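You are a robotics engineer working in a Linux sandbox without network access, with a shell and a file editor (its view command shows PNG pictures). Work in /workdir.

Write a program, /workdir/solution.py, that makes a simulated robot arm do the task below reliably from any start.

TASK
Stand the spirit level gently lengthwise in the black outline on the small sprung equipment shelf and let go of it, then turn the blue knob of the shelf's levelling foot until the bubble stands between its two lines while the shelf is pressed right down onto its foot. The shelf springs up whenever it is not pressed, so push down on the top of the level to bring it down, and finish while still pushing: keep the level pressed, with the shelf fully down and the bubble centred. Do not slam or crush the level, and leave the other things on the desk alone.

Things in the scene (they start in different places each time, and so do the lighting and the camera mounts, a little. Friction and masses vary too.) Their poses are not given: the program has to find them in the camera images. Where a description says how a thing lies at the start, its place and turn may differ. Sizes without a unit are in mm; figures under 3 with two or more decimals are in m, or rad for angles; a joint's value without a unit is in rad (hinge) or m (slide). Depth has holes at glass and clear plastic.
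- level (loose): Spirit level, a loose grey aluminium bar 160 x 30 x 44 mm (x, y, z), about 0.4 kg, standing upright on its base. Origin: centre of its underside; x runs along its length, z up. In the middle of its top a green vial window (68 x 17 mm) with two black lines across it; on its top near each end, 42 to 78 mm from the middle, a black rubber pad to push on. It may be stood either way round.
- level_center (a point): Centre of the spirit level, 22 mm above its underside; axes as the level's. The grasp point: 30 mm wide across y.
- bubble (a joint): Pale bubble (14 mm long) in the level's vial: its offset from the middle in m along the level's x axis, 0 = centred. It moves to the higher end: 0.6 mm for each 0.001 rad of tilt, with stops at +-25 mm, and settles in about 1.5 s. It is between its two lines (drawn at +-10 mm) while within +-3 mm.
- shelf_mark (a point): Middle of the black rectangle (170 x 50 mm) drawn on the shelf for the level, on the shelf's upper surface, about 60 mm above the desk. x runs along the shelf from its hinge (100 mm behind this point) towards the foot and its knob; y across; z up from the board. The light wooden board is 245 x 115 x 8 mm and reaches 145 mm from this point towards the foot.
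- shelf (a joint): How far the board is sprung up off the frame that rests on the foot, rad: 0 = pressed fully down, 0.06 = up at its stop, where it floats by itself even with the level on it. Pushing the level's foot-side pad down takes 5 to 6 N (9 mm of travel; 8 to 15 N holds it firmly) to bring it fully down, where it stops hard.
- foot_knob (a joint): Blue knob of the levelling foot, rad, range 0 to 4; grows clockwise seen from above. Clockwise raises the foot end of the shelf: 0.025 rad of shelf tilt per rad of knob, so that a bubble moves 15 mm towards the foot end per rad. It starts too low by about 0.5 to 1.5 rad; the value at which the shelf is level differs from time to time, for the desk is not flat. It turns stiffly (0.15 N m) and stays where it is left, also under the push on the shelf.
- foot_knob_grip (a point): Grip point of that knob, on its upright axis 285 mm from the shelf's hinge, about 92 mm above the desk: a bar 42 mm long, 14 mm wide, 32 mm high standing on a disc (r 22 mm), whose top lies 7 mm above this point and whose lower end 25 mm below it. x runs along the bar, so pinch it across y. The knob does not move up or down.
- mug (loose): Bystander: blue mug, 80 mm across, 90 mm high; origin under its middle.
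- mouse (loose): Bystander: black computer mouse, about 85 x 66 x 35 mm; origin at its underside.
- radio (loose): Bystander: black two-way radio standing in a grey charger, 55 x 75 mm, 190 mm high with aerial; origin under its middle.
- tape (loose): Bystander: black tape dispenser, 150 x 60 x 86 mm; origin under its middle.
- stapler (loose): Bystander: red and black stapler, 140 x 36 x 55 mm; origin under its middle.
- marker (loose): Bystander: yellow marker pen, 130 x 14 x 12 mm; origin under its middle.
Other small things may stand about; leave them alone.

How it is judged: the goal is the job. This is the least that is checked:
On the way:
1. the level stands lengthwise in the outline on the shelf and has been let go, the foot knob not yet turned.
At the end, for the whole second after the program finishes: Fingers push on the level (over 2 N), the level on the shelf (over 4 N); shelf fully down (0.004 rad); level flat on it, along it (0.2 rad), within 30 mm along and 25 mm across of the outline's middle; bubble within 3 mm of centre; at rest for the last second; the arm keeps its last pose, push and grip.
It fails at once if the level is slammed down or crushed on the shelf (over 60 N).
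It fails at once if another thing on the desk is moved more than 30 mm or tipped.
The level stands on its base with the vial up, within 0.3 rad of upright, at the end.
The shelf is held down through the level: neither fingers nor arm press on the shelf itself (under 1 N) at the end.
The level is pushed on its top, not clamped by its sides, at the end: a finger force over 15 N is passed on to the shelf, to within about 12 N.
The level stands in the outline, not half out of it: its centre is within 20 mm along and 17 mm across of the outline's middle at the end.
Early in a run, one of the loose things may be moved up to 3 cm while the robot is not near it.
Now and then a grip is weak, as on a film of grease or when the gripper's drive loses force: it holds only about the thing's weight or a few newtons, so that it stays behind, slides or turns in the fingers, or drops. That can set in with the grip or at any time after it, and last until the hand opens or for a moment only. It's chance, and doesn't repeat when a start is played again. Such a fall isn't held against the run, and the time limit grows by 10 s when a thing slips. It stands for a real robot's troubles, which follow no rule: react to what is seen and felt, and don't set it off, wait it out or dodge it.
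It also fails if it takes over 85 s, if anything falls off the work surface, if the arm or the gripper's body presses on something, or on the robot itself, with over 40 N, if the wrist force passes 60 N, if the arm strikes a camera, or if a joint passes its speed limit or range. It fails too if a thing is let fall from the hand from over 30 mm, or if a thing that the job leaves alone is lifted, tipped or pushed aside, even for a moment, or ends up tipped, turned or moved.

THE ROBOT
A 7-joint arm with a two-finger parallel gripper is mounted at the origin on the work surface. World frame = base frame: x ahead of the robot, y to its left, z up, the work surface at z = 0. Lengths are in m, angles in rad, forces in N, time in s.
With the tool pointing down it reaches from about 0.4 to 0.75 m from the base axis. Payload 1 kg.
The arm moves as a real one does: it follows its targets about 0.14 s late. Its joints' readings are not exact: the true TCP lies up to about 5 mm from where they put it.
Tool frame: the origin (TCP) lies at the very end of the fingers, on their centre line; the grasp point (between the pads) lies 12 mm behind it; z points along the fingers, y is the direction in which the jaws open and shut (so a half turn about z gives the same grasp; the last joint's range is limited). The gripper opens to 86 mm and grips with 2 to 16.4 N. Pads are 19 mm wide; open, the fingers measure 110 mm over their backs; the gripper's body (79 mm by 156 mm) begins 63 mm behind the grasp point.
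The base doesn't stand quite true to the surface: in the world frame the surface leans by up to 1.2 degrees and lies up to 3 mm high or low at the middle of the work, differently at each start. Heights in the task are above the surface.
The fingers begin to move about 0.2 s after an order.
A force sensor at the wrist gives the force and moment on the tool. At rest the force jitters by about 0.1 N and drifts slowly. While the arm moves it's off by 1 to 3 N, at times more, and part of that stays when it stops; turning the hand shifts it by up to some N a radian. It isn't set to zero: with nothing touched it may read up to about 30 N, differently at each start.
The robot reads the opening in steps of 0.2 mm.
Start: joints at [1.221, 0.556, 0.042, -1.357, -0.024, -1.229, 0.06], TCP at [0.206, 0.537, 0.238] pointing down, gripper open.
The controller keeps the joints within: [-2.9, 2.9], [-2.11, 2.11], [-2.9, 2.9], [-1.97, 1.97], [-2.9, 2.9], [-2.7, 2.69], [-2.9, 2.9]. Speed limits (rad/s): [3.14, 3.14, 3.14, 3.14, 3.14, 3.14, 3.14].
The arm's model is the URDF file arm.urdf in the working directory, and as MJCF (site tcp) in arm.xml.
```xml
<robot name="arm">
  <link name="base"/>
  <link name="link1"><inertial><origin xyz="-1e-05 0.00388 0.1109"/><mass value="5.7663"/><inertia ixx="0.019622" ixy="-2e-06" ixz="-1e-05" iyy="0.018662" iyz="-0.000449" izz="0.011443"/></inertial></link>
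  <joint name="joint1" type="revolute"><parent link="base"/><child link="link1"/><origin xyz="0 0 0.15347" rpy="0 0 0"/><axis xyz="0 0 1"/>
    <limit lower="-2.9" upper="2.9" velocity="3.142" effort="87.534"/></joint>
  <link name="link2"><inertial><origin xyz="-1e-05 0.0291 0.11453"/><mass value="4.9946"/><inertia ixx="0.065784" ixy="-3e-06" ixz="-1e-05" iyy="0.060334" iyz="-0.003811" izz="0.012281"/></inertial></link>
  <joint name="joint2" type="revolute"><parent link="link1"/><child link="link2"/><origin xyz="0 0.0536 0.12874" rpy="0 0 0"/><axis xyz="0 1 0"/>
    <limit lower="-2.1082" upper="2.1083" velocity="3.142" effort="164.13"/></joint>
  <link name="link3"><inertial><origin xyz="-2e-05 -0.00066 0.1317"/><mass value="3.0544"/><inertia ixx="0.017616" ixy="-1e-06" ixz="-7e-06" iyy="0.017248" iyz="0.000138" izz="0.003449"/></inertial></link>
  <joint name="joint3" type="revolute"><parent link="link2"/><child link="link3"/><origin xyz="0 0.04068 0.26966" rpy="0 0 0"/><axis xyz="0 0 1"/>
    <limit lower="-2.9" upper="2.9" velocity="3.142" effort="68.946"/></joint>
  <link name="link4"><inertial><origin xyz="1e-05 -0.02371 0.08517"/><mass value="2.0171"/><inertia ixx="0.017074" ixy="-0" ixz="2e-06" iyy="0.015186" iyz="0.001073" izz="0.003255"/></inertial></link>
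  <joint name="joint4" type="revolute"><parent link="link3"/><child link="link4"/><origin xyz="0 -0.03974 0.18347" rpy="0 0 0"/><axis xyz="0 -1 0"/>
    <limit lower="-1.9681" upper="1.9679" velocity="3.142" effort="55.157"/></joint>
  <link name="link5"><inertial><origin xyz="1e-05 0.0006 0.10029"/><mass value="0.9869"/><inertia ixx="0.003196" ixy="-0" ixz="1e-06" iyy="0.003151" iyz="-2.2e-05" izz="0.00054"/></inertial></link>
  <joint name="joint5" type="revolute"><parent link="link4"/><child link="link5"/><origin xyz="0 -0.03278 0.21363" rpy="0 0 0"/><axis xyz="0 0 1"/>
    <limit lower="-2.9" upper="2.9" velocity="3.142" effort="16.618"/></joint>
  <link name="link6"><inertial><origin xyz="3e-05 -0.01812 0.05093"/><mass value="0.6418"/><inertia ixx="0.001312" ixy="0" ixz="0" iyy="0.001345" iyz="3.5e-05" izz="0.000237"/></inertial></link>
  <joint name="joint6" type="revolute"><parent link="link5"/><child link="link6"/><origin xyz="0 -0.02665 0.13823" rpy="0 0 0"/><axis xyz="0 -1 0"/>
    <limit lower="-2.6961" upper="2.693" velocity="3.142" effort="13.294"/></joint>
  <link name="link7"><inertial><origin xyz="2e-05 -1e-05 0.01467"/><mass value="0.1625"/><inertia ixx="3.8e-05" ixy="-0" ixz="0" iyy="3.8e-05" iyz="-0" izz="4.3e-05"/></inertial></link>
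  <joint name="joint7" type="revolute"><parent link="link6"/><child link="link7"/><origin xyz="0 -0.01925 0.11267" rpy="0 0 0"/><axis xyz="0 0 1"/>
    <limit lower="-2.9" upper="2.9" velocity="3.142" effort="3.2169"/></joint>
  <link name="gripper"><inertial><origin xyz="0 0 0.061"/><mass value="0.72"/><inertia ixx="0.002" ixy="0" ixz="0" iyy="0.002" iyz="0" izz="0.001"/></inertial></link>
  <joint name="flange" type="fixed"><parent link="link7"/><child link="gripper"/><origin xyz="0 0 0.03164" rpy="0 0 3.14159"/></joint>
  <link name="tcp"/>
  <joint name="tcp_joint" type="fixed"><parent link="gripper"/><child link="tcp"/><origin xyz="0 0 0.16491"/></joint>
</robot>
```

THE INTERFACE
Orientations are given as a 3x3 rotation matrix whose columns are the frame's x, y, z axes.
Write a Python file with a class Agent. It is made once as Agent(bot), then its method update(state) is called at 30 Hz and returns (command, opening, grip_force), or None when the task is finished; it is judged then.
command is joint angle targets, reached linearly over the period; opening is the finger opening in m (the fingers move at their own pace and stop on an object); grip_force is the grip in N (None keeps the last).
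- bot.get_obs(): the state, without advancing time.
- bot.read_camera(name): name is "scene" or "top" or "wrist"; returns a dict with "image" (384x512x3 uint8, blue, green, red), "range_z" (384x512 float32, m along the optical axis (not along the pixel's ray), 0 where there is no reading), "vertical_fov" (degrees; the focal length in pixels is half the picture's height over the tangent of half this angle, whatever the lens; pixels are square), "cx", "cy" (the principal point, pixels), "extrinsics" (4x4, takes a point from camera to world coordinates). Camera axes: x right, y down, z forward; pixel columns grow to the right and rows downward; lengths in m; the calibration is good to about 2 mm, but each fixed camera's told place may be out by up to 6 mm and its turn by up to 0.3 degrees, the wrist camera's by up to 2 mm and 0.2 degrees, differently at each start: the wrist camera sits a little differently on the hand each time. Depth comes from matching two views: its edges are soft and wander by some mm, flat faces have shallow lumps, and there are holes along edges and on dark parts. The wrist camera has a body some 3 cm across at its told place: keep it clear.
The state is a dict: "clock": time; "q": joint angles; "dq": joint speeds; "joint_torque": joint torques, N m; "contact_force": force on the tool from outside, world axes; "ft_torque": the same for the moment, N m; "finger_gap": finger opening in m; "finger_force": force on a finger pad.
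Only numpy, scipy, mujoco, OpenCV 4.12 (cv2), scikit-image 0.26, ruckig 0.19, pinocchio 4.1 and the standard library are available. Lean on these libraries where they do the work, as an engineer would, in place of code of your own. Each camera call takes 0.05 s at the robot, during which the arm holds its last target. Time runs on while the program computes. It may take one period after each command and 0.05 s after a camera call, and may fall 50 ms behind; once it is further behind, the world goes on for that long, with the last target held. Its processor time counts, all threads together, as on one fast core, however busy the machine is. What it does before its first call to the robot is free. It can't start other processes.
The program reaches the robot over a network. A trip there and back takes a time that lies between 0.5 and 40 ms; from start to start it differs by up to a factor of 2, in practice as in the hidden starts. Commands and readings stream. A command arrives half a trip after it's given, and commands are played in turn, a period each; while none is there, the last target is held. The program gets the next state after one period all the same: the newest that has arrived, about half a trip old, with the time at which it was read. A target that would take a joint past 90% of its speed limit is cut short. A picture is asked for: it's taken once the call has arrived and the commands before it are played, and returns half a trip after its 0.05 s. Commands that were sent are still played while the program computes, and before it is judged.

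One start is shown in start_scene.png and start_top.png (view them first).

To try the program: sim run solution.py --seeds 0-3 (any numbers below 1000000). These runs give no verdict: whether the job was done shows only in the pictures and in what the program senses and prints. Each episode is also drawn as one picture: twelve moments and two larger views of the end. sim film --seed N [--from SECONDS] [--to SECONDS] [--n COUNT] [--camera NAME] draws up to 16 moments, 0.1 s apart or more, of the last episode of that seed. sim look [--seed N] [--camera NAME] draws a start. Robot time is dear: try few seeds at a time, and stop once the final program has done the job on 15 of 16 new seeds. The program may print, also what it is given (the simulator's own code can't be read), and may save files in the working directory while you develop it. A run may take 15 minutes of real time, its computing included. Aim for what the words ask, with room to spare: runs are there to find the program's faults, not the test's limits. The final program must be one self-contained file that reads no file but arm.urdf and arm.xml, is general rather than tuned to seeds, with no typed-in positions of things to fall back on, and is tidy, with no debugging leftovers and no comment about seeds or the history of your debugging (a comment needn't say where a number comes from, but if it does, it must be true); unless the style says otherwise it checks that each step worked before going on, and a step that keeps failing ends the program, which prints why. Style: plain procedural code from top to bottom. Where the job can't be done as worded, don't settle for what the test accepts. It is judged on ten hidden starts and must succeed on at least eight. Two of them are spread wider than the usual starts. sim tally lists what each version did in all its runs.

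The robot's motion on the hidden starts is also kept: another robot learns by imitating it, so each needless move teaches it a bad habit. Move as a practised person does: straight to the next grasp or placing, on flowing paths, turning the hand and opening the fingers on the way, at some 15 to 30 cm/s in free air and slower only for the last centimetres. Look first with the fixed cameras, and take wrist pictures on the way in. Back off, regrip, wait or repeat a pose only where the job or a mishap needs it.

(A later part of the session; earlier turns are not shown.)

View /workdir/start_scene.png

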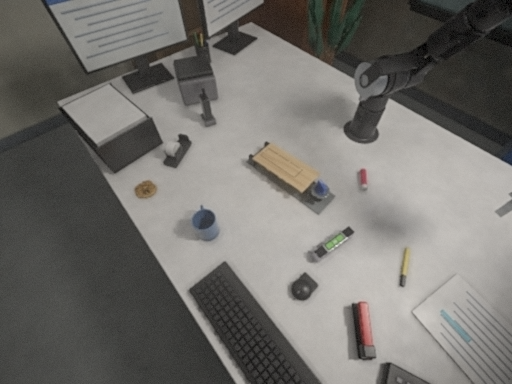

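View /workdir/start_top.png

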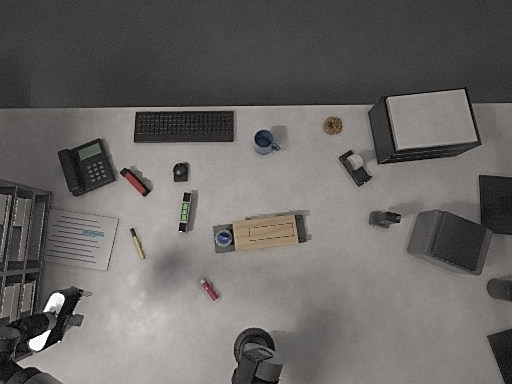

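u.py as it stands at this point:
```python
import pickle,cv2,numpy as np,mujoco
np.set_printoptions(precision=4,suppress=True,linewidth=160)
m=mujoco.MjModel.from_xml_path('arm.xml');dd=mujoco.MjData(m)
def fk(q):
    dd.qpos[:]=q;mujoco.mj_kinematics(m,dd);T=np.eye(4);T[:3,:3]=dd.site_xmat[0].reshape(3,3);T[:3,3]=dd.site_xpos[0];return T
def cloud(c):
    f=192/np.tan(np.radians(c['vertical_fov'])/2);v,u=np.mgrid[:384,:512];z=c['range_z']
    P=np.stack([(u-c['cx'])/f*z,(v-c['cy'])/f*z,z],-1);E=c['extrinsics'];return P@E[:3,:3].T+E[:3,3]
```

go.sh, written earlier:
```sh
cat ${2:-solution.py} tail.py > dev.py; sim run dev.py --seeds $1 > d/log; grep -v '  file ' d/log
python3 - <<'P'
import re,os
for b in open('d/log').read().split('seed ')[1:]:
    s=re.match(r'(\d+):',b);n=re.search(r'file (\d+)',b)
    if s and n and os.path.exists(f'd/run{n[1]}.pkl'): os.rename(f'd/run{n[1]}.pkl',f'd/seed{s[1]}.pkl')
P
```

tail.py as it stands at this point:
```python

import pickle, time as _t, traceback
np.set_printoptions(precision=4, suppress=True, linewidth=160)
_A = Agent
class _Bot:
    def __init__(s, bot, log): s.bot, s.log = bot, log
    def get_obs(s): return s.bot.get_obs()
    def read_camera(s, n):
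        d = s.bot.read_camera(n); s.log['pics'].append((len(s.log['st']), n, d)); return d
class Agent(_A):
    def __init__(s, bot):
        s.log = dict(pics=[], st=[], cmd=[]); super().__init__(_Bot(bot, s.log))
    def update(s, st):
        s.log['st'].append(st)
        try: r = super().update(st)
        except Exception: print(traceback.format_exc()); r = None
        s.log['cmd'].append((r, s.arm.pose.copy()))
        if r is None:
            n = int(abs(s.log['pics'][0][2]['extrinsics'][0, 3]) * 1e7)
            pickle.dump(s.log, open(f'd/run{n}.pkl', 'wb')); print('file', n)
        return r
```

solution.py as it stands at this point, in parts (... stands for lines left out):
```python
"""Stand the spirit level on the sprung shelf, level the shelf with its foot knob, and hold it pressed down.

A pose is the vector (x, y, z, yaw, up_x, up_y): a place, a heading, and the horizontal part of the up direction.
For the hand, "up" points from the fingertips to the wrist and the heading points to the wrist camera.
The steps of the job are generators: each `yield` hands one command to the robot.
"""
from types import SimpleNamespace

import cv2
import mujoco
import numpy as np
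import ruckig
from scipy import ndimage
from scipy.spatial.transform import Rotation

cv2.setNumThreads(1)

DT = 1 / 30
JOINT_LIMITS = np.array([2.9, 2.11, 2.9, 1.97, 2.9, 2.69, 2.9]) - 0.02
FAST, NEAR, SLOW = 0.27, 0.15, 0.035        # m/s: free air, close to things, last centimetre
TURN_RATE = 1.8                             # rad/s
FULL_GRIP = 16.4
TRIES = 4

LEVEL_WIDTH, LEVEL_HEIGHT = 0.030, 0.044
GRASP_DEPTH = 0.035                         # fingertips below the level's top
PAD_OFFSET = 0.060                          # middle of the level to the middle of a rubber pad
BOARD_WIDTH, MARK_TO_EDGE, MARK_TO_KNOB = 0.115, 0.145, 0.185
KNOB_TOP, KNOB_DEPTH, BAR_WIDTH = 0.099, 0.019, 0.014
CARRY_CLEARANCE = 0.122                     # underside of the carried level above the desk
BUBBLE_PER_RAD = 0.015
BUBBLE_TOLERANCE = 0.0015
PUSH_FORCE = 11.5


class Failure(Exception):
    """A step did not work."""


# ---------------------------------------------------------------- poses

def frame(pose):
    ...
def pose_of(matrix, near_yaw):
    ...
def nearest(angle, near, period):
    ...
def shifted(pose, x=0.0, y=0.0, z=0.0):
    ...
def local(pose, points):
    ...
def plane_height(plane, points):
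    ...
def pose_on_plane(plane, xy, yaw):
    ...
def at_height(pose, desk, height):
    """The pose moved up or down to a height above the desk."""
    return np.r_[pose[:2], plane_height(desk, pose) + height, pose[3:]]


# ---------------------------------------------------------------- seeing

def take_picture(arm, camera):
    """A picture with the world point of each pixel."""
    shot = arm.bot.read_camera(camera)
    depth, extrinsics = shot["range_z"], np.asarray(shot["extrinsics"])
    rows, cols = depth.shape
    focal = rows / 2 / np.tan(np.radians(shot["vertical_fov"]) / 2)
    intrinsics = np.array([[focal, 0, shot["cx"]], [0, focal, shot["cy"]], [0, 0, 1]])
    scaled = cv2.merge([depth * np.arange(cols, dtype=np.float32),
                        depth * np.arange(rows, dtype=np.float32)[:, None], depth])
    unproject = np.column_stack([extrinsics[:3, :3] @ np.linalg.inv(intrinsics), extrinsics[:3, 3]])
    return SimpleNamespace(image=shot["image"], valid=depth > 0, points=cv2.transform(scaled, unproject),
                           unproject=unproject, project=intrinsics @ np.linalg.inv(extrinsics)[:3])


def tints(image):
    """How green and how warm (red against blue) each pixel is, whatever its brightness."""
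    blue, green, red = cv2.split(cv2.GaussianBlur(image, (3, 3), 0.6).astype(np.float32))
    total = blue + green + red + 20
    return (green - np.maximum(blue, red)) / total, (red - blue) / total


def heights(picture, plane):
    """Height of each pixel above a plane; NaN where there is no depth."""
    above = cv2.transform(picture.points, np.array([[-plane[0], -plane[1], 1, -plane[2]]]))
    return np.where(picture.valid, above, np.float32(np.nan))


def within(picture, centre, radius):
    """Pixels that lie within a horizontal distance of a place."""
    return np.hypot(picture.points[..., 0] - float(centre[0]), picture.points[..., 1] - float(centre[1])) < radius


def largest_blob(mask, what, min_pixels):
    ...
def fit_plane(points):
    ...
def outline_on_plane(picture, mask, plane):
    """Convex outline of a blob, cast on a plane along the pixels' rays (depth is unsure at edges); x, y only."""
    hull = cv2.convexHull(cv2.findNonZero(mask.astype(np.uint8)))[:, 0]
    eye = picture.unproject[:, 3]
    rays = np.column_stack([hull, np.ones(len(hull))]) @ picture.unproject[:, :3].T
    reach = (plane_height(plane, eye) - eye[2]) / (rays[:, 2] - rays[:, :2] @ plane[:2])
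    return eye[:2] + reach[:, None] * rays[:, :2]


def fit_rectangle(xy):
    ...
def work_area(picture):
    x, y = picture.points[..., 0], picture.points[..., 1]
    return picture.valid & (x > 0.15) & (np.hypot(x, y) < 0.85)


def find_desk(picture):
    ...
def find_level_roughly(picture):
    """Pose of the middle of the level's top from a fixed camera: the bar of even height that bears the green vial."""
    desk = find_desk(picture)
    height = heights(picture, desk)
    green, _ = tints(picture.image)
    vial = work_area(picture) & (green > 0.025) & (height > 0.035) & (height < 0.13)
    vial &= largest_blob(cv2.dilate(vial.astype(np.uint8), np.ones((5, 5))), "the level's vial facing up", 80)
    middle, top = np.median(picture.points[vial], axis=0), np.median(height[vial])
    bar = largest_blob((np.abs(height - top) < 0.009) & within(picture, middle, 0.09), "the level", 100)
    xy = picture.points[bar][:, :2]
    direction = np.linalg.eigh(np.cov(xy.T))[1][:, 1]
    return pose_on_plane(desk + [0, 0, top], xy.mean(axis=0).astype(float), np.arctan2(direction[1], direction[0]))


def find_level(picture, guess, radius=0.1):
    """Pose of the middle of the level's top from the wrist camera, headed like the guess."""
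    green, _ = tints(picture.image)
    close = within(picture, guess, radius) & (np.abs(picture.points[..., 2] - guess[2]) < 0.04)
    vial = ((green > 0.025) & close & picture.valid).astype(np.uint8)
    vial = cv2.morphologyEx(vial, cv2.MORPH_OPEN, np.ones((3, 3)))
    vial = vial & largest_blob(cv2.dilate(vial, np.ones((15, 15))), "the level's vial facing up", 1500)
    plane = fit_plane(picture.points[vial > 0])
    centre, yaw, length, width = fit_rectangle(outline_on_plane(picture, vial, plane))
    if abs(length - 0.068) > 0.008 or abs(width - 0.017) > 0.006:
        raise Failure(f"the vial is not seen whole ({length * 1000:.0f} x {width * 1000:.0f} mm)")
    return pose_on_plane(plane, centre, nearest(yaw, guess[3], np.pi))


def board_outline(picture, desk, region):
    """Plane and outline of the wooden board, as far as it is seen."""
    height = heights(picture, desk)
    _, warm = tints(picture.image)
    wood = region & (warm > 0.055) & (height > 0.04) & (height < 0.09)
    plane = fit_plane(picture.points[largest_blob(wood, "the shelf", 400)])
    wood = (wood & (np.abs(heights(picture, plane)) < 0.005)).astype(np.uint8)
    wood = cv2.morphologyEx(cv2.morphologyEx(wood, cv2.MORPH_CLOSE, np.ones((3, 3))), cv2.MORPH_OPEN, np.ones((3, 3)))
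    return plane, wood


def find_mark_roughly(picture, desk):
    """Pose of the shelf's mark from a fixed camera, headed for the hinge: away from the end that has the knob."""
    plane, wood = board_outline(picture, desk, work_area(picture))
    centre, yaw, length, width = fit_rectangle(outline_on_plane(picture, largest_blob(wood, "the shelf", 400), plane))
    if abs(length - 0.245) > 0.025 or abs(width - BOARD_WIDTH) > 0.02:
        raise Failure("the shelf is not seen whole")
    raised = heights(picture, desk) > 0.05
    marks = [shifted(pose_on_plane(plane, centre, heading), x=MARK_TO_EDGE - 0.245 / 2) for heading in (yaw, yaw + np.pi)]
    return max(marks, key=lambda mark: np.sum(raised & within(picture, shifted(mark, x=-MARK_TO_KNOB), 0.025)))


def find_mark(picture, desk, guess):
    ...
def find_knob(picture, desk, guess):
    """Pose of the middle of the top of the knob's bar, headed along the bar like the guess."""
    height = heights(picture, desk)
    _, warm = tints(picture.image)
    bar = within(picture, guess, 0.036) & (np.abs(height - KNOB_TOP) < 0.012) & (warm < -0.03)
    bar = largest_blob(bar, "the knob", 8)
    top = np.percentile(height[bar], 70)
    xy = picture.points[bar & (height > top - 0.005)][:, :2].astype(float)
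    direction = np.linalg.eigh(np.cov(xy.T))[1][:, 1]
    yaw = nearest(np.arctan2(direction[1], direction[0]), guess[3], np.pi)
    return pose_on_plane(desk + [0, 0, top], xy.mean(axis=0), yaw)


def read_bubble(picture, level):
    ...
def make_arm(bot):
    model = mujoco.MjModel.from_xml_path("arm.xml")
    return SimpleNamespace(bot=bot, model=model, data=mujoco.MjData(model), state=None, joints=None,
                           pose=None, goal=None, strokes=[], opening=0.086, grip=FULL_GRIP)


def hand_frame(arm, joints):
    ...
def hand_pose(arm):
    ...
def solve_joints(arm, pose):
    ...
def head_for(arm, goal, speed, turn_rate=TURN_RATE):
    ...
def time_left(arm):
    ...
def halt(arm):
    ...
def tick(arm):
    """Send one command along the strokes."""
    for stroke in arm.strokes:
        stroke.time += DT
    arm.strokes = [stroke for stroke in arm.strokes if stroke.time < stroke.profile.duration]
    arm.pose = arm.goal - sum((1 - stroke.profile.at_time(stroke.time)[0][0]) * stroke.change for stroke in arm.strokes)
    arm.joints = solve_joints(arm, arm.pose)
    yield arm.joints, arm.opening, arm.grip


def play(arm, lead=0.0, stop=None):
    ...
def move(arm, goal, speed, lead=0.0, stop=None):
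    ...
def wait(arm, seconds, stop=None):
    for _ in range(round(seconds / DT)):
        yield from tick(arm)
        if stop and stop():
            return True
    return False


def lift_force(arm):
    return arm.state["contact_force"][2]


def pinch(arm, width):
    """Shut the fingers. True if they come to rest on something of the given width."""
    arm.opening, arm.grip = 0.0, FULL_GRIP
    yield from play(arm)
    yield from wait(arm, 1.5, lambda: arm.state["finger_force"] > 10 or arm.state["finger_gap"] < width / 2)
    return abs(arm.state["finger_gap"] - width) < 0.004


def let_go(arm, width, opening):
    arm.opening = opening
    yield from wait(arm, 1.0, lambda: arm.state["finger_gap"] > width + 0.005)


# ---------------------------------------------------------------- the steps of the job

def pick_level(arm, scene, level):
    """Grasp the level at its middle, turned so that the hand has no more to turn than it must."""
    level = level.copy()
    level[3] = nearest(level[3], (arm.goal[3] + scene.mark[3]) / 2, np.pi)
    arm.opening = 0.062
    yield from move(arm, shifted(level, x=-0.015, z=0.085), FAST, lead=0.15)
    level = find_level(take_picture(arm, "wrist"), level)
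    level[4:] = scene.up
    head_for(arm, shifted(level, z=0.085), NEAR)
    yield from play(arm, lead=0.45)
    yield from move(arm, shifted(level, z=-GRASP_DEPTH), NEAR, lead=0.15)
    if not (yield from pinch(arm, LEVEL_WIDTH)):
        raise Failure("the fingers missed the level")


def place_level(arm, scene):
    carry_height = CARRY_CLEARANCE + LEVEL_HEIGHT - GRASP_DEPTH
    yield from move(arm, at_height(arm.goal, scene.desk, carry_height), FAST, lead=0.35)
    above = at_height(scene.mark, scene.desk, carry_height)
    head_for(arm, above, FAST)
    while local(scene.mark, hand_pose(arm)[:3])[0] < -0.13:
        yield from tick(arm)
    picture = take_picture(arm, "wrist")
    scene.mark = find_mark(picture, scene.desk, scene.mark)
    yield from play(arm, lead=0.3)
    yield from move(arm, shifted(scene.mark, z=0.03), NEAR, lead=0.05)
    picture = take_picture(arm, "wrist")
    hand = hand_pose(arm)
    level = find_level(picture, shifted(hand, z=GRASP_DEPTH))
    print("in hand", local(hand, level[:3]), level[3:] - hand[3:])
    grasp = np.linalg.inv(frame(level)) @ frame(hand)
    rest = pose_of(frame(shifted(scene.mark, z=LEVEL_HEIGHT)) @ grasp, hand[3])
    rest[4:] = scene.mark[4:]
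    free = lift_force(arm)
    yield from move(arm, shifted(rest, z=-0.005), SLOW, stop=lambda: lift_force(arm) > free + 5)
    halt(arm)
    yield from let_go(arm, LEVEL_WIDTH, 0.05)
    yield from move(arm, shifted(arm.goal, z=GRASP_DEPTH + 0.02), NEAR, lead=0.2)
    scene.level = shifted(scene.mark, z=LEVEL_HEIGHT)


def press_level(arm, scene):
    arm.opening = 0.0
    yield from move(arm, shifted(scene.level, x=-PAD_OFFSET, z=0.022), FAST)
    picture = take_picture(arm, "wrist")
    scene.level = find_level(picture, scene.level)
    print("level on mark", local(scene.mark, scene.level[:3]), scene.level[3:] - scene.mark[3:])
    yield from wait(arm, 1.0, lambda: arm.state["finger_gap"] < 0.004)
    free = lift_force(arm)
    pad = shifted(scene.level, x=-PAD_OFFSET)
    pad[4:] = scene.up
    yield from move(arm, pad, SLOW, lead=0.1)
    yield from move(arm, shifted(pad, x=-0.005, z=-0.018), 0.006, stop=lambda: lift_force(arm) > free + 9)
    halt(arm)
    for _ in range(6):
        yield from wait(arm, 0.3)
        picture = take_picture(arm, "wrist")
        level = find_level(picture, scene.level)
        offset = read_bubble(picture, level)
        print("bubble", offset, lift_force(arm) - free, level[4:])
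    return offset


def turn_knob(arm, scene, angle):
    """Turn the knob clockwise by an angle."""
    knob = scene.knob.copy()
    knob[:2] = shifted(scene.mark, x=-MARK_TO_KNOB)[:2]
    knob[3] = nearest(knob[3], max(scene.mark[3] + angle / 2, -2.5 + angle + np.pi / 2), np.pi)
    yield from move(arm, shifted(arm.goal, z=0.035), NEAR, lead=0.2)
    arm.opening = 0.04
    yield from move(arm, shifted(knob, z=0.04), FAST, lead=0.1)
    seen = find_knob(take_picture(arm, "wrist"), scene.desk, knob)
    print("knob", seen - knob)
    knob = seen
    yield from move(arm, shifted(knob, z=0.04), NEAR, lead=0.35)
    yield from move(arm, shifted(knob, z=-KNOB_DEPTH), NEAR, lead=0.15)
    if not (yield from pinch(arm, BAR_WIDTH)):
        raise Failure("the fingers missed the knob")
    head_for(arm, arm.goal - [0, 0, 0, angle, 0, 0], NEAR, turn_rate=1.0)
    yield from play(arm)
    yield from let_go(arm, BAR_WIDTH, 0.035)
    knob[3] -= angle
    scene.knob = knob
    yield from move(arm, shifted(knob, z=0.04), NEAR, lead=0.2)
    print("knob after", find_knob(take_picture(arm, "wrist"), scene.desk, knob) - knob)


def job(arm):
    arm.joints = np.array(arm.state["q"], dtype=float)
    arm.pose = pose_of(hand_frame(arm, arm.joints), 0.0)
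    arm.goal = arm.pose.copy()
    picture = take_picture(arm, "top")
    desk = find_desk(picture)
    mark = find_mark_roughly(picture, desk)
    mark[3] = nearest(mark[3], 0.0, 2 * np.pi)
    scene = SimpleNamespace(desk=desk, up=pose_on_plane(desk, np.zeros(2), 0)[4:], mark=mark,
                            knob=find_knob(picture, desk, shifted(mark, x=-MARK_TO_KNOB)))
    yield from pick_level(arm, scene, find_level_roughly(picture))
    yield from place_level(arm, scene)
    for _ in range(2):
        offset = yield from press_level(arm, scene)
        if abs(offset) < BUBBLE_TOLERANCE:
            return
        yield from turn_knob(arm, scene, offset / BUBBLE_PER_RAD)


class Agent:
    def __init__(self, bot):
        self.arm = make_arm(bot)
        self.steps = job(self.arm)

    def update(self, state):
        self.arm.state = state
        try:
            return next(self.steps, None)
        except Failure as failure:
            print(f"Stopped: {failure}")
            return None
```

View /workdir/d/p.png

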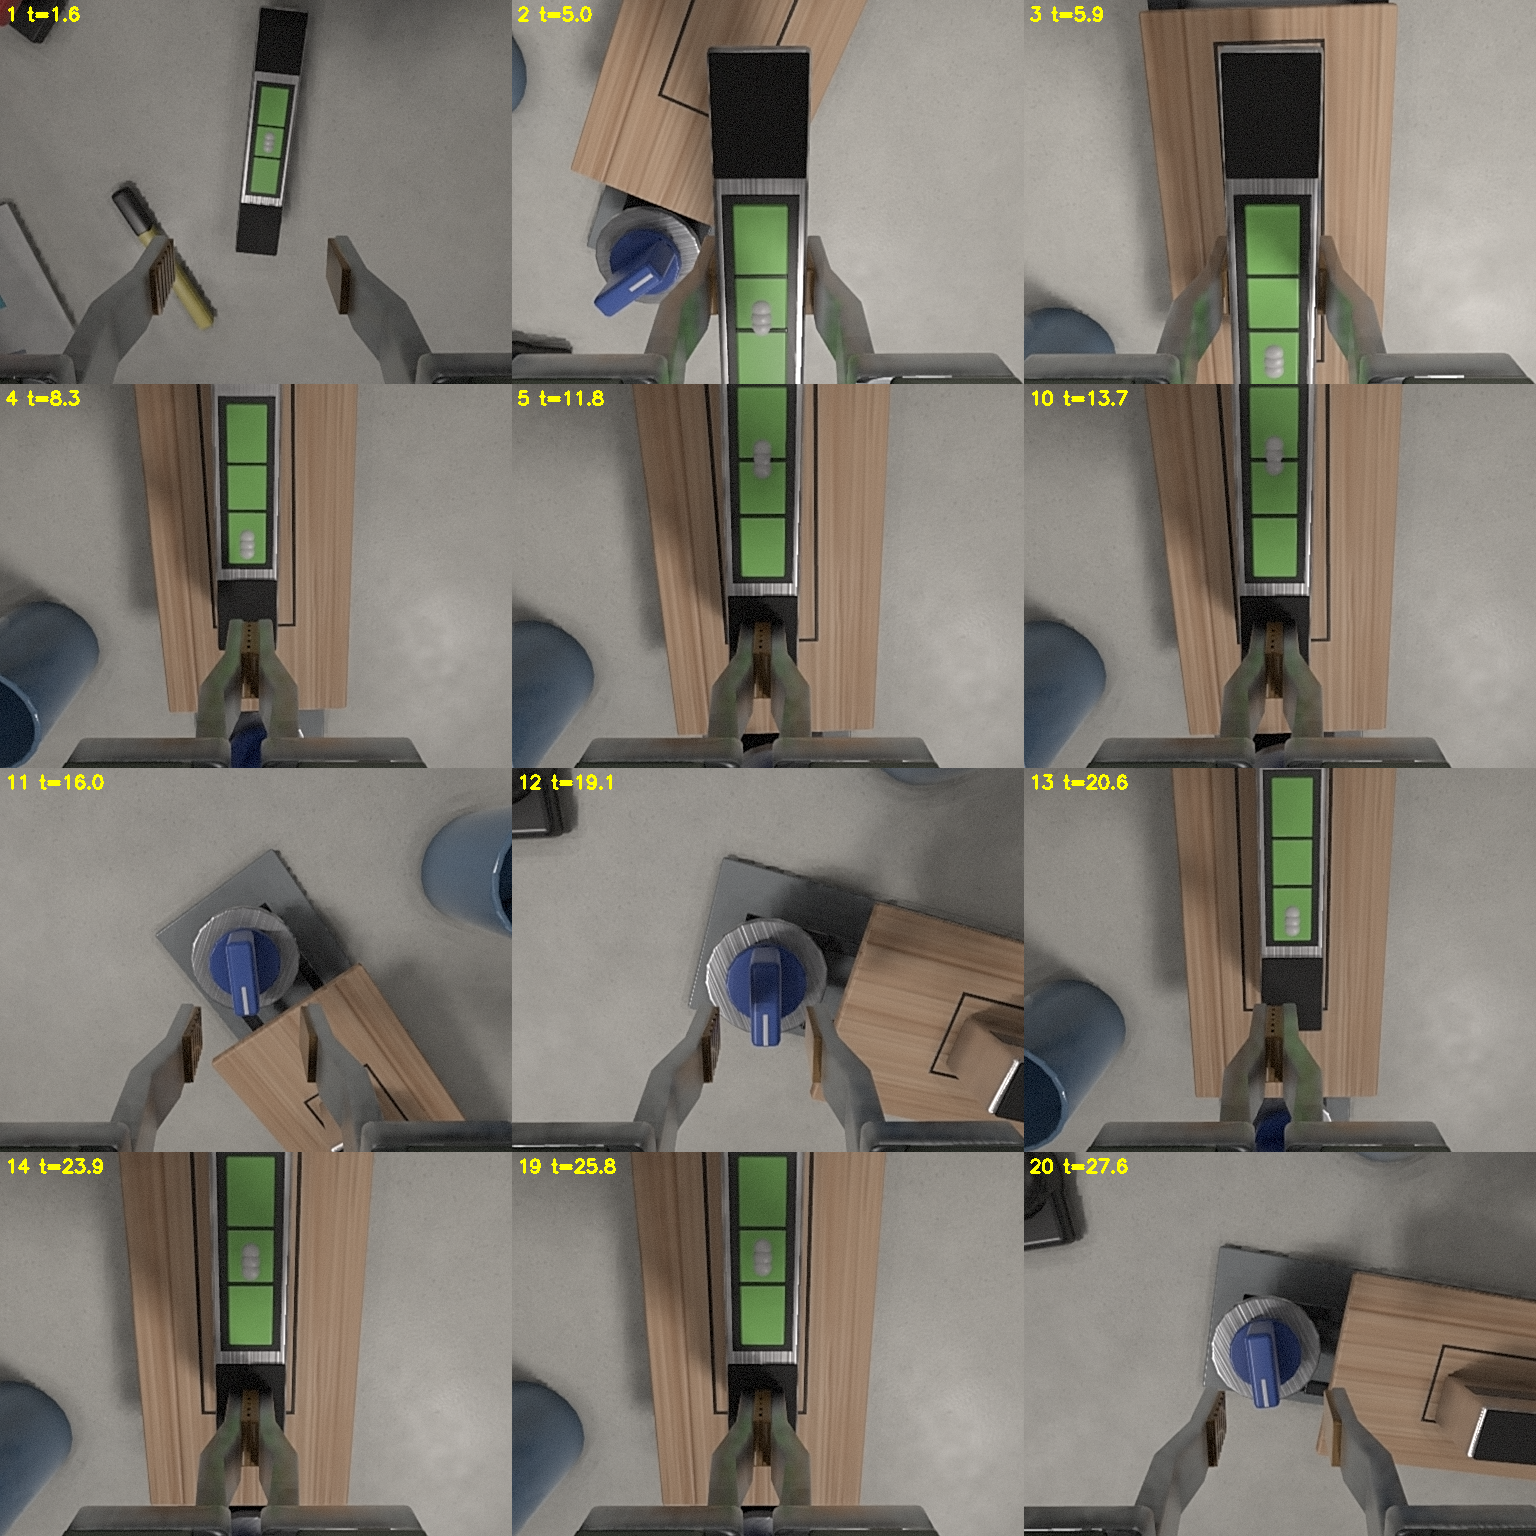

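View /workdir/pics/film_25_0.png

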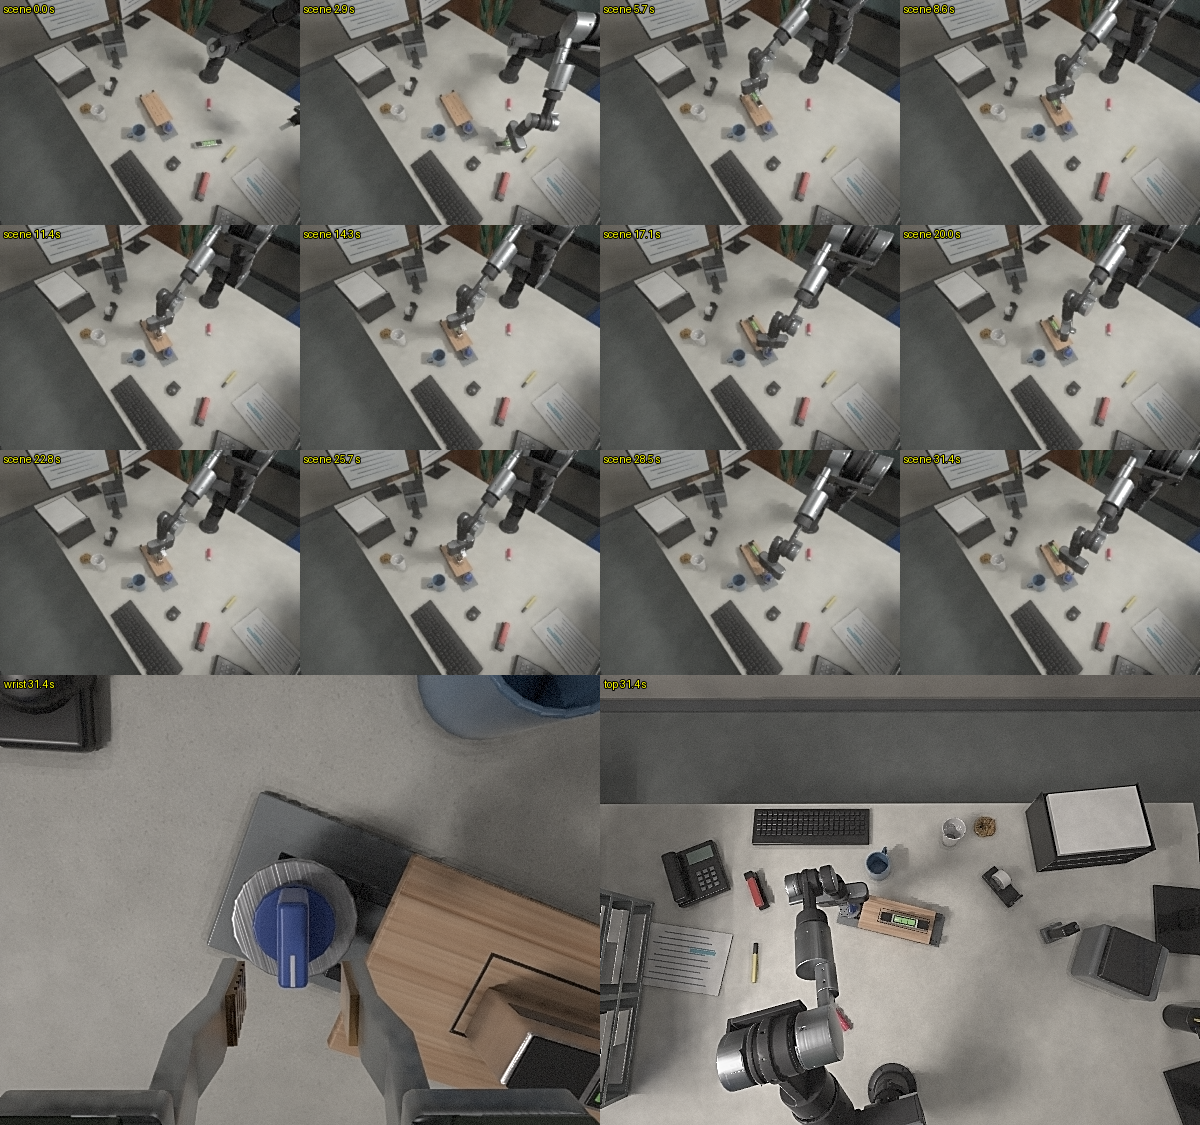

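```bash
cd /workdir; python3 - <<'E'
s=open('solution.py').read()
def cut(a,b,new):
    global s
    i=s.index(a);j=s.index(b,i) if b else len(s);s=s[:i]+new+s[j:]
cut('FAST, NEAR','class Failure','''FAST, NEAR, SLOW, CREEP = 0.27, 0.16, 0.04, 0.008   # m/s: free air, near things, last centimetre, feeling for contact
TURN_RATE = 2.0                                     # rad/s
FULL_GRIP = 16.4
TRIES = 4

LEVEL_WIDTH, LEVEL_HEIGHT = 0.030, 0.044
GRASP_DEPTH = 0.036                 # fingertips below the level's top
PAD_OFFSET = 0.060                  # middle of the level to the middle of a rubber pad
BOARD_LENGTH, BOARD_WIDTH = 0.245, 0.115
MARK_TO_EDGE, MARK_TO_KNOB = 0.145, 0.185
KNOB_TOP, BAR_WIDTH = 0.099, 0.014
KNOB_DEPTH = 0.019                  # fingertips below the knob's top
CARRY_HEIGHT = 0.135                # fingertips above the desk: the carried level clears the knob and the mug
BUBBLE_PER_RAD = 0.015
BUBBLE_TOLERANCE = 0.0018
PUSH_FORCE = 11.5
STRIP_STEP = 0.00025                # size of a pixel in the straightened picture of the vial


''')
cut('def find_level(','def board_outline','''def vial_strip(picture, level):
    """The vial as seen from straight above, and the x, y of the strip's columns and rows in the level's axes."""
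    along, across = np.arange(-130, 131) * STRIP_STEP, np.arange(-28, 29) * STRIP_STEP
    to_level = [[STRIP_STEP, 0, along[0]], [0, STRIP_STEP, across[0]], [0, 0, 1]]
    strip = cv2.warpPerspective(picture.image, picture.project @ frame(level)[:, [0, 1, 3]] @ to_level,
                                (len(along), len(across)), flags=cv2.INTER_LINEAR | cv2.WARP_INVERSE_MAP)
    return strip.astype(np.float32), along, across


def find_level(picture, guess, radius=0.1):
    """Pose of the middle of the level's top from the wrist camera, headed like the guess.
    The green window gives the plane and the axis, its two black lines the place along the axis."""
    close = picture.valid & within(picture, guess, radius) & (picture.points[..., 2] < guess[2] + 0.04)
    vial = cv2.morphologyEx((close & (picture.green > 0.06)).astype(np.uint8), cv2.MORPH_OPEN, np.ones((5, 5)))
    vial &= largest_blob(cv2.morphologyEx(vial, cv2.MORPH_CLOSE, np.ones((11, 11))), "the level's vial", 800)
    plane = fit_plane(picture.points[vial > 0])
    centre, yaw, length, width = fit_rectangle(outline_on_plane(picture, vial, plane))
    if not 0.045 < length < 0.076 or abs(width - 0.017) > 0.005 or np.linalg.norm(plane[:2]) > 0.7:
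        raise Failure("the level's vial is not seen clearly")
    level = pose_on_plane(plane, centre, nearest(yaw, guess[3], np.pi))
    strip, along, _ = vial_strip(picture, level)
    profile = strip[..., 1].mean(axis=0)
    dark = ndimage.gaussian_filter1d(ndimage.grey_closing(profile, 15) - profile, 2)
    half = round(0.010 / STRIP_STEP)
    pair = np.where(np.abs(along) < 0.014, np.roll(dark, half) * np.roll(dark, -half), 0)
    return shifted(level, x=along[pair.argmax()])


def read_bubble(picture, level):
    """Offset of the bubble along the heading of the level's pose, seen from beside the level."""
    strip, along, across = vial_strip(picture, level)
    blue, green, _ = cv2.split(cv2.GaussianBlur(strip, (5, 5), 0))
    paleness = blue / (green + 1)
    pale = (paleness > (np.median(paleness) + 1) / 2) & (green > 0.4 * np.median(green))
    pale = cv2.morphologyEx(pale.astype(np.uint8), cv2.MORPH_OPEN, np.ones((7, 7)))
    rows, cols = np.nonzero(largest_blob(pale, "the bubble", 400))
    if abs(np.ptp(along[cols]) - 0.014) > 0.004:
        raise Failure("the bubble is not seen clearly")
    # The bubble stands proud of the lines, so follow its ray back to the level's middle plane.
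    seen, eye = np.array([along[cols].mean(), across[rows].mean()]), local(level, picture.eye)[:2]
    print("   raw", seen, eye, np.ptp(along[cols]))
    return seen[0] + (eye[0] - seen[0]) * seen[1] / (seen[1] - eye[1])


''')
cut('def take_picture','def heights','''def take_picture(arm, camera):
    """A picture, with each pixel's world point and how green and how warm (red against blue) it is."""
    shot = arm.bot.read_camera(camera)
    depth, extrinsics = shot["range_z"], np.asarray(shot["extrinsics"])
    rows, cols = depth.shape
    focal = rows / 2 / np.tan(np.radians(shot["vertical_fov"]) / 2)
    intrinsics = np.array([[focal, 0, shot["cx"]], [0, focal, shot["cy"]], [0, 0, 1]])
    rays, eye = extrinsics[:3, :3] @ np.linalg.inv(intrinsics), extrinsics[:3, 3]
    scaled = cv2.merge([depth * np.arange(cols, dtype=np.float32),
                        depth * np.arange(rows, dtype=np.float32)[:, None], depth])
    blue, green, red = cv2.split(cv2.GaussianBlur(shot["image"], (3, 3), 0.6).astype(np.float32))
    total = blue + green + red + 20
    return SimpleNamespace(image=shot["image"], valid=depth > 0, extrinsics=extrinsics, rays=rays, eye=eye,
                           project=intrinsics @ np.linalg.inv(extrinsics)[:3],
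                           points=cv2.transform(scaled, np.column_stack([rays, eye])),
                           green=(green - np.maximum(blue, red)) / total, warm=(red - blue) / total)


''')
s=s.replace('''    eye = picture.unproject[:, 3]
    rays = np.column_stack([hull, np.ones(len(hull))]) @ picture.unproject[:, :3].T
''','''    eye, rays = picture.eye, np.column_stack([hull, np.ones(len(hull))]) @ picture.rays.T
''').replace("    green, _ = tints(picture.image)\n","").replace("    _, warm = tints(picture.image)\n","").replace("(green > 0.025)","(picture.green > 0.025)").replace("(warm ","(picture.warm ")
s=s.replace("abs(length - 0.245)","abs(length - BOARD_LENGTH)").replace('''    marks = [shifted(pose_on_plane(plane, centre, heading), x=MARK_TO_EDGE - 0.245 / 2) for heading in (yaw, yaw + np.pi)]
''','''    marks = [shifted(pose_on_plane(plane, centre, nearest(heading, 0, 2 * np.pi)), x=MARK_TO_EDGE - BOARD_LENGTH / 2)
             for heading in (yaw, yaw + np.pi)]
''').replace("board_outline","board_pixels").replace("Plane and outline of the wooden board","Plane and pixels of the wooden board")
s=s.replace('''    return np.hypot(picture.points[..., 0] - float(centre[0]), picture.points[..., 1] - float(centre[1])) < radius
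''','''    x, y = picture.points[..., 0] - float(centre[0]), picture.points[..., 1] - float(centre[1])
    return x * x + y * y < radius ** 2
''').replace('''    x, y = picture.points[..., 0], picture.points[..., 1]
    return picture.valid & (x > 0.15) & (np.hypot(x, y) < 0.85)''','''    return picture.valid & (picture.points[..., 0] > 0.15) & within(picture, (0, 0), 0.85)''')
cut('def lift_force',None,'''def lift_force(arm):
    """Upward force on the hand, with the sensor's unknown offset, smoothed over the last readings."""
    return np.mean(arm.lifts)


def force_rises(arm, newtons):
    """A test for whether the upward force has grown by so much from now on."""
    start = lift_force(arm)
    return lambda: arm.lifts[-1] > start + newtons


def grasp_yaw(pose, wish):
    """Of the two equal grasps of a pose, the yaw that is nearest to a wish and within the last joint's range."""
    outward = np.arctan2(pose[1], pose[0])
    return nearest(pose[3], np.clip(wish, outward - 1.0, outward + 0.7), np.pi)


def holds(arm, width):
    return abs(arm.state["finger_gap"] - width) < 0.003


def descend_and_pinch(arm, hover, grasp, width, what):
    """Finish lining up over a thing while sinking on to it, and shut the fingers as they arrive."""
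    head_for(arm, hover, NEAR)
    yield from play(arm, lead=0.4)
    if (yield from move(arm, grasp, NEAR, lead=0.2, stop=force_rises(arm, 9))):
        halt(arm)
        raise Failure(f"the fingers bumped into something at {what}")
    arm.opening = 0.0
    yield from play(arm)
    yield from wait(arm, 0.7, lambda: arm.state["finger_force"] > 10 and holds(arm, width))
    if not holds(arm, width):
        raise Failure(f"the fingers did not get hold of {what}")


def let_go(arm):
    """Open the fingers until they are clear of what they held."""
    held = arm.state["finger_gap"]
    arm.opening = min(held + 0.026, 0.086)
    if not (yield from wait(arm, 1.5, lambda: arm.state["finger_gap"] > min(held + 0.005, 0.084))):
        raise Failure("the fingers do not open")


def rise(arm, scene, height, lead=0.2):
    """Go straight up to a height above the desk, unless already higher."""
    goal = at_height(arm.goal, scene.desk, height)
    if goal[2] > arm.goal[2]:
        yield from move(arm, goal, NEAR, lead)


def look(arm, finder):
    """Apply a finder to a wrist picture taken on the move; if it fails, to one more once the hand has arrived."""
    try:
        return finder(take_picture(arm, "wrist"))
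    except Failure:
        yield from play(arm)
        yield from wait(arm, 0.2)
        return finder(take_picture(arm, "wrist"))


# ---------------------------------------------------------------- the steps of the job

def survey(arm):
    """Find the desk, the shelf, its knob and the level with the fixed cameras."""
    for camera in ("top", "scene") * 2:
        picture = take_picture(arm, camera)
        try:
            desk = find_desk(picture)
            mark = find_mark_roughly(picture, desk)
            return SimpleNamespace(desk=desk, up=pose_on_plane(desk, np.zeros(2), 0)[4:], mark=mark,
                                   knob=find_knob(picture, desk, shifted(mark, x=-MARK_TO_KNOB)),
                                   level=find_level_roughly(picture))
        except Failure as failure:
            reason = failure
    raise reason


def refind_level(arm, scene):
    """Look for the level after a mishap: from where the hand is, then from higher up and nearer to the base."""
    for _ in range(2):
        yield from play(arm)
        yield from wait(arm, 0.3)
        try:
            return find_level(take_picture(arm, "wrist"), arm.pose, radius=0.25)
        except Failure:
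            pass
        for camera in ("top", "scene"):
            try:
                return find_level_roughly(take_picture(arm, camera))
            except Failure:
                pass
        lookout = np.r_[arm.goal[:2] * 0.45 / np.hypot(*arm.goal[:2]), 0.28, arm.goal[3], scene.up]
        head_for(arm, lookout, FAST)
    raise Failure("the level is nowhere to be seen with its vial up")


def pick_level(arm, scene):
    """Grasp the level at its middle, turning the hand no more than the trip to the shelf needs."""
    guess = np.r_[scene.level[:3], grasp_yaw(scene.level, (arm.goal[3] + scene.mark[3]) / 2), scene.up]
    arm.opening = LEVEL_WIDTH + 0.026
    yield from move(arm, shifted(guess, z=0.09), FAST, lead=0.2)
    level = yield from look(arm, lambda picture: find_level(picture, guess))
    if np.linalg.norm(level[4:] - scene.up) < 0.04:
        level[4:] = scene.up
    yield from descend_and_pinch(arm, shifted(level, z=0.09), shifted(level, z=-GRASP_DEPTH), LEVEL_WIDTH, "the level")


def placing_pose(arm, scene, picture):
    """The hand's pose that stands the level on the mark, allowing for how the level sits in the fingers."""
    scene.mark = find_mark(picture, scene.desk, scene.mark)
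    hand = pose_of(picture.extrinsics @ np.linalg.inv(arm.camera_mount), arm.pose[3])
    level = find_level(picture, shifted(hand, z=GRASP_DEPTH))
    held = pose_of(np.linalg.inv(frame(hand)) @ frame(level), 0.0)
    print("held", held, scene.mark)
    held[[3, 5]] = 0.0      # the jaws leave the level free only to slide and to pitch
    return pose_of(frame(shifted(scene.mark, z=LEVEL_HEIGHT)) @ np.linalg.inv(frame(held)), hand[3])


def place_level(arm, scene):
    """Carry the level to the shelf, lower it until the shelf bears it, and let go."""
    def slipped():
        return not holds(arm, LEVEL_WIDTH)

    def carry(goal, speed, lead):
        if (yield from move(arm, goal, speed, lead, slipped)):
            halt(arm)
            raise Failure("the level slipped out of the fingers")

    yield from carry(at_height(arm.goal, scene.desk, CARRY_HEIGHT), FAST, lead=0.35)
    yield from carry(at_height(shifted(scene.mark, x=-0.055), scene.desk, CARRY_HEIGHT), FAST, lead=0.15)
    rest = yield from look(arm, lambda picture: placing_pose(arm, scene, picture))
    yield from carry(shifted(rest, z=0.014), NEAR, lead=0.15)
    borne = force_rises(arm, 5)
    if not (yield from move(arm, shifted(rest, z=-0.001), SLOW, lead=0.1, stop=borne)):
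        yield from move(arm, shifted(rest, z=-0.008), CREEP, stop=borne)
    halt(arm)
    yield from let_go(arm)
    yield from move(arm, shifted(arm.goal, z=GRASP_DEPTH + 0.018), NEAR, lead=0.15)
    scene.level = shifted(scene.mark, z=LEVEL_HEIGHT)


def pad_pose(scene, height):
    """The hand over the level's foot-side pad, with the camera beside the shelf, where it sees the whole vial."""
    pad = shifted(scene.level, x=-PAD_OFFSET, z=height)
    return np.r_[pad[:3], nearest(pad[3] + np.pi / 2, 0.0, np.pi), scene.up]


def approach_pad(arm, scene):
    """Go over the pad, shutting the fingers, and check on the way that the level stands in its outline."""
    def find_both(picture):
        return find_mark(picture, scene.desk, scene.mark), find_level(picture, scene.level)

    head_for(arm, pad_pose(scene, 0.02), FAST)
    yield from wait(arm, 0.1)
    arm.opening = 0.0
    yield from play(arm, lead=0.15)
    scene.mark, scene.level = yield from look(arm, find_both)
    along, across, height = local(scene.mark, scene.level[:3])
    print("on mark", along, across, height, scene.level[3:] - scene.mark[3:])
    if (abs(along) > 0.008 or abs(across) > 0.010 or abs(height - LEVEL_HEIGHT) > 0.006
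            or abs(scene.level[3] - scene.mark[3]) > 0.1):
        raise Failure("the level does not stand in its outline")


def stand_level(arm, scene):
    """Get the level into its outline, picking it up again after a mishap."""
    for attempt in range(TRIES + 1):
        if attempt:
            arm.opening = LEVEL_WIDTH + 0.026
            yield from wait(arm, 0.3)
            yield from rise(arm, scene, CARRY_HEIGHT)
            scene.level = yield from refind_level(arm, scene)
        try:
            yield from pick_level(arm, scene)
            yield from place_level(arm, scene)
            yield from approach_pad(arm, scene)
            return
        except Failure as failure:
            print(f"Mishap: {failure}")
    raise Failure("could not stand the level on the shelf")


def press_level(arm, scene):
    """Push the shelf down on to its foot through the level, and return the bubble's offset once it has settled."""
    pad = pad_pose(scene, 0.0)
    # The pad swings about the hinge, which is lower than it, so it also moves a little towards the foot.
    inward = np.r_[frame(scene.mark)[:3, :3] @ [-0.25, 0, -1], 0, 0, 0]
    yield from wait(arm, 1.0, lambda: arm.state["finger_gap"] < 0.012)
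    yield from move(arm, pad - 0.004 * inward, 2 * SLOW, lead=0.1)
    free = lift_force(arm)
    if (yield from move(arm, pad + 0.007 * inward, SLOW, stop=force_rises(arm, 8))):
        halt(arm)
    steady = 0
    for _ in range(round(4 / DT)):
        shortfall = PUSH_FORCE - (lift_force(arm) - free)
        arm.goal = arm.goal + np.clip(0.0007 * shortfall, -CREEP, CREEP) * DT * inward
        yield from tick(arm)
        steady = steady + 1 if abs(shortfall) < 1.5 else 0
        if steady > 3 or pad[2] - arm.goal[2] > 0.02:
            break
    print("press", steady, pad[2] - hand_pose(arm)[2], lift_force(arm) - free, arm.state["finger_force"])
    if steady <= 3 or pad[2] - hand_pose(arm)[2] < 0.005:
        raise Failure("the shelf did not come down on to its foot")
    offsets = []
    while len(offsets) < 2 or abs(offsets[-1] - offsets[-2]) > 0.0004:
        if len(offsets) > 8:
            raise Failure("the bubble does not settle")
        yield from wait(arm, 0.2)
        offsets.append((yield from look(arm, lambda picture: read_bubble(picture, find_level(picture, scene.level)))))
    print("bubble", offsets, lift_force(arm) - free, arm.state["finger_force"], arm.state["clock"])
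    return offsets[-1]


def turn_knob(arm, scene, angle):
    """Turn the knob clockwise by an angle, taking hold again if it slips in the fingers."""
    scene.knob[:2] = shifted(scene.mark, x=-MARK_TO_KNOB)[:2]
    scene.knob[3] = grasp_yaw(scene.knob, arm.goal[3] + angle / 2)
    final_yaw = None
    for _ in range(TRIES):
        yield from move(arm, shifted(arm.goal, z=0.03), NEAR, lead=0.2)
        arm.opening = BAR_WIDTH + 0.028
        yield from move(arm, shifted(scene.knob, z=0.03), FAST, lead=0.15)
        try:
            knob = yield from look(arm, lambda picture: find_knob(picture, scene.desk, scene.knob))
            print("knob", knob - scene.knob)
            scene.knob = knob.copy()
            if final_yaw is None:
                final_yaw = knob[3] - angle
            yield from descend_and_pinch(arm, shifted(knob, z=0.03), shifted(knob, z=-KNOB_DEPTH), BAR_WIDTH, "the knob")
            head_for(arm, np.r_[arm.goal[:3], final_yaw, arm.goal[4:]], NEAR, turn_rate=1.2)
            yield from play(arm, stop=lambda: not holds(arm, BAR_WIDTH))
            halt(arm)
            scene.knob[3] = arm.goal[3]
            if not holds(arm, BAR_WIDTH):
                raise Failure("the knob slipped in the fingers")
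        except Failure as failure:
            print(f"Mishap: {failure}")
            yield from let_go(arm)
            continue
        yield from let_go(arm)
        yield from move(arm, shifted(arm.goal, z=KNOB_DEPTH + 0.028), NEAR, lead=0.15)
        return
    raise Failure("could not turn the knob")


def job(arm):
    arm.joints = np.array(arm.state["q"], dtype=float)
    start = hand_frame(arm, arm.joints)
    arm.pose, arm.goal = pose_of(start, 0.0), pose_of(start, 0.0)
    arm.camera_mount = np.linalg.inv(start) @ arm.bot.read_camera("wrist")["extrinsics"]
    scene = survey(arm)
    yield from stand_level(arm, scene)
    for _ in range(TRIES):
        offset = yield from press_level(arm, scene)
        if abs(offset) < BUBBLE_TOLERANCE:
            print(f"Done: the shelf is held down, with the bubble {offset * 1000:+.1f} mm from the middle.")
            return
        yield from turn_knob(arm, scene, offset / BUBBLE_PER_RAD)
        yield from approach_pad(arm, scene)
    raise Failure("the bubble does not come to the middle")


class Agent:
    def __init__(self, bot):
        self.arm = make_arm(bot)
        self.steps = job(self.arm)

    def update(self, state):
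        self.arm.state = state
        self.arm.lifts.append(state["contact_force"][2])
        try:
            return next(self.steps, None)
        except Failure as failure:
            print(f"Stopped: {failure}")
            return None
''')
s=s.replace('''state=None, joints=None,
                           pose=None, goal=None, strokes=[], opening=0.086, grip=FULL_GRIP)''','''camera_mount=None,
                           state=None, lifts=deque(maxlen=3), joints=None, pose=None, goal=None, strokes=[],
                           opening=0.086)''').replace("arm.opening, arm.grip\n","arm.opening, FULL_GRIP\n").replace("from types","from collections import deque\nfrom types")
open('solution.py','w').write(s)
E
sed -i "s/s.log\['pics'\]\[0\]\[2\]/s.log['pics'][1][2]/" tail.py
cat > t2.py <<'E'
from u import *
import solution as S,time
from types import SimpleNamespace as N
L=pickle.load(open('d/seed0.pkl','rb'))
for i in(1,2,3,4,5,10,13,19):
    k,n,d=L['pics'][i];t=time.process_time()
    p=S.take_picture(N(bot=N(read_camera=lambda n:d)),n);g=L['cmd'][k][1].copy();g[2]+=.02
    try:
        l=S.find_level(p,g,.15);print(i,l,np.median(p.green[p.green>.06]),time.process_time()-t);S.read_bubble(p,l)
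    except S.Failure as e:print(i,e)
E
OMP_NUM_THREADS=1 python3 t2.py; bash go.sh 1-2
```

```text
1 [ 0.4584  0.3501  0.0492 -0.5777  0.0071 -0.0016] 0.10495627 0.024036389000000047
2 [ 0.5165  0.0822  0.1733 -1.4032  0.0054 -0.0347] 0.0917647 0.014575890000000036
3 [ 0.5373 -0.0442  0.1373 -1.8367 -0.0001 -0.0464] 0.11386139 0.00986598900000002
4 [ 0.5379 -0.0442  0.1091 -1.8476 -0.0064 -0.0479] 0.11965812 0.009479520000000075
5 [ 0.5393 -0.0407  0.103  -1.8479  0.008   0.0106] 0.1202346 0.010005031000000053
10 [ 0.5392 -0.0407  0.103  -1.8524  0.0055  0.0109] 0.120465055 0.010270310000000005
13 [ 0.5345 -0.0455  0.1109 -1.82   -0.0116 -0.0664] 0.118421055 0.00962707000000007
19 [ 0.5359 -0.0417  0.105  -1.8151  0.0014 -0.006 ] 0.12 0.009826239999999986
seed 1: ran (22.76 s)
  peaks (forces smoothed over 0.04 s; joint_speed as a share of its limit): {'wrist_N': 12.17, 'joint_speed': 0.6}
  printed:
    held [0.0005 0.0016 0.0346 0.0077 0.0201 0.0021] [ 0.6479 -0.0662  0.0607 -1.3495  0.0298 -0.0229]
    on mark 0.0017865033358709305 0.0004359053805983342 0.04334771214273441 [0.0103 0.0013 0.0017]
    press 4 0.010697250510712436 10.568733419116711 5.528885098630525
    bubble [np.float64(0.01925), np.float64(0.01925)] 10.924520333769454 5.654450678438252 12.7917
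    knob [-0.0002  0.0021  0.0017 -0.0489  0.      0.    ]
    on mark -0.00126655006993494 -0.002318788679484242 0.04338213198353674 [ 0.0328  0.0001 -0.0006]
    press 4 0.011126186741000063 10.530686836659857 5.446100441586168
    bubble [np.float64(-0.00025), np.float64(-0.00025)] 10.853920783608407 5.5773511506821905 21.3583
    Done: the shelf is held down, with the bubble -0.2 mm from the middle.
seed 2: ran (21.76 s)
  peaks (forces smoothed over 0.04 s; joint_speed as a share of its limit): {'wrist_N': 12.33, 'joint_speed': 0.57}
  printed:
    held [-0.0019  0.0001  0.0353  0.0107 -0.0025  0.0139] [ 0.4646 -0.2309  0.0578 -1.7814 -0.001  -0.0478]
    on mark 0.0030311633766250956 0.00024491252571790694 0.04347447350874558 [0.0039 0.0014 0.0009]
    press 4 0.00969658328804908 11.070535921836237 5.873609805172464
    bubble [np.float64(0.015625), np.float64(0.015625)] 11.437596071996436 6.033769632263102 12.425
    knob [ 0.002   0.0015 -0.0041 -0.0368  0.      0.    ]
    on mark 0.0009167644763923084 -0.003459573303920297 0.04345796588608236 [ 0.0378 -0.0001 -0.0046]
    press 4 0.01037450742249671 11.051387282970698 5.8932397870398745
    bubble [np.float64(0.00025), np.float64(0.0005)] 11.562816076220596 6.069388881475106 20.3583
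    Done: the shelf is held down, with the bubble +0.5 mm from the middle.
seed 1 drawn, picture: /workdir/pics/film_27_1.png
seed 2 drawn, picture: /workdir/pics/film_27_2.png
2 run
```

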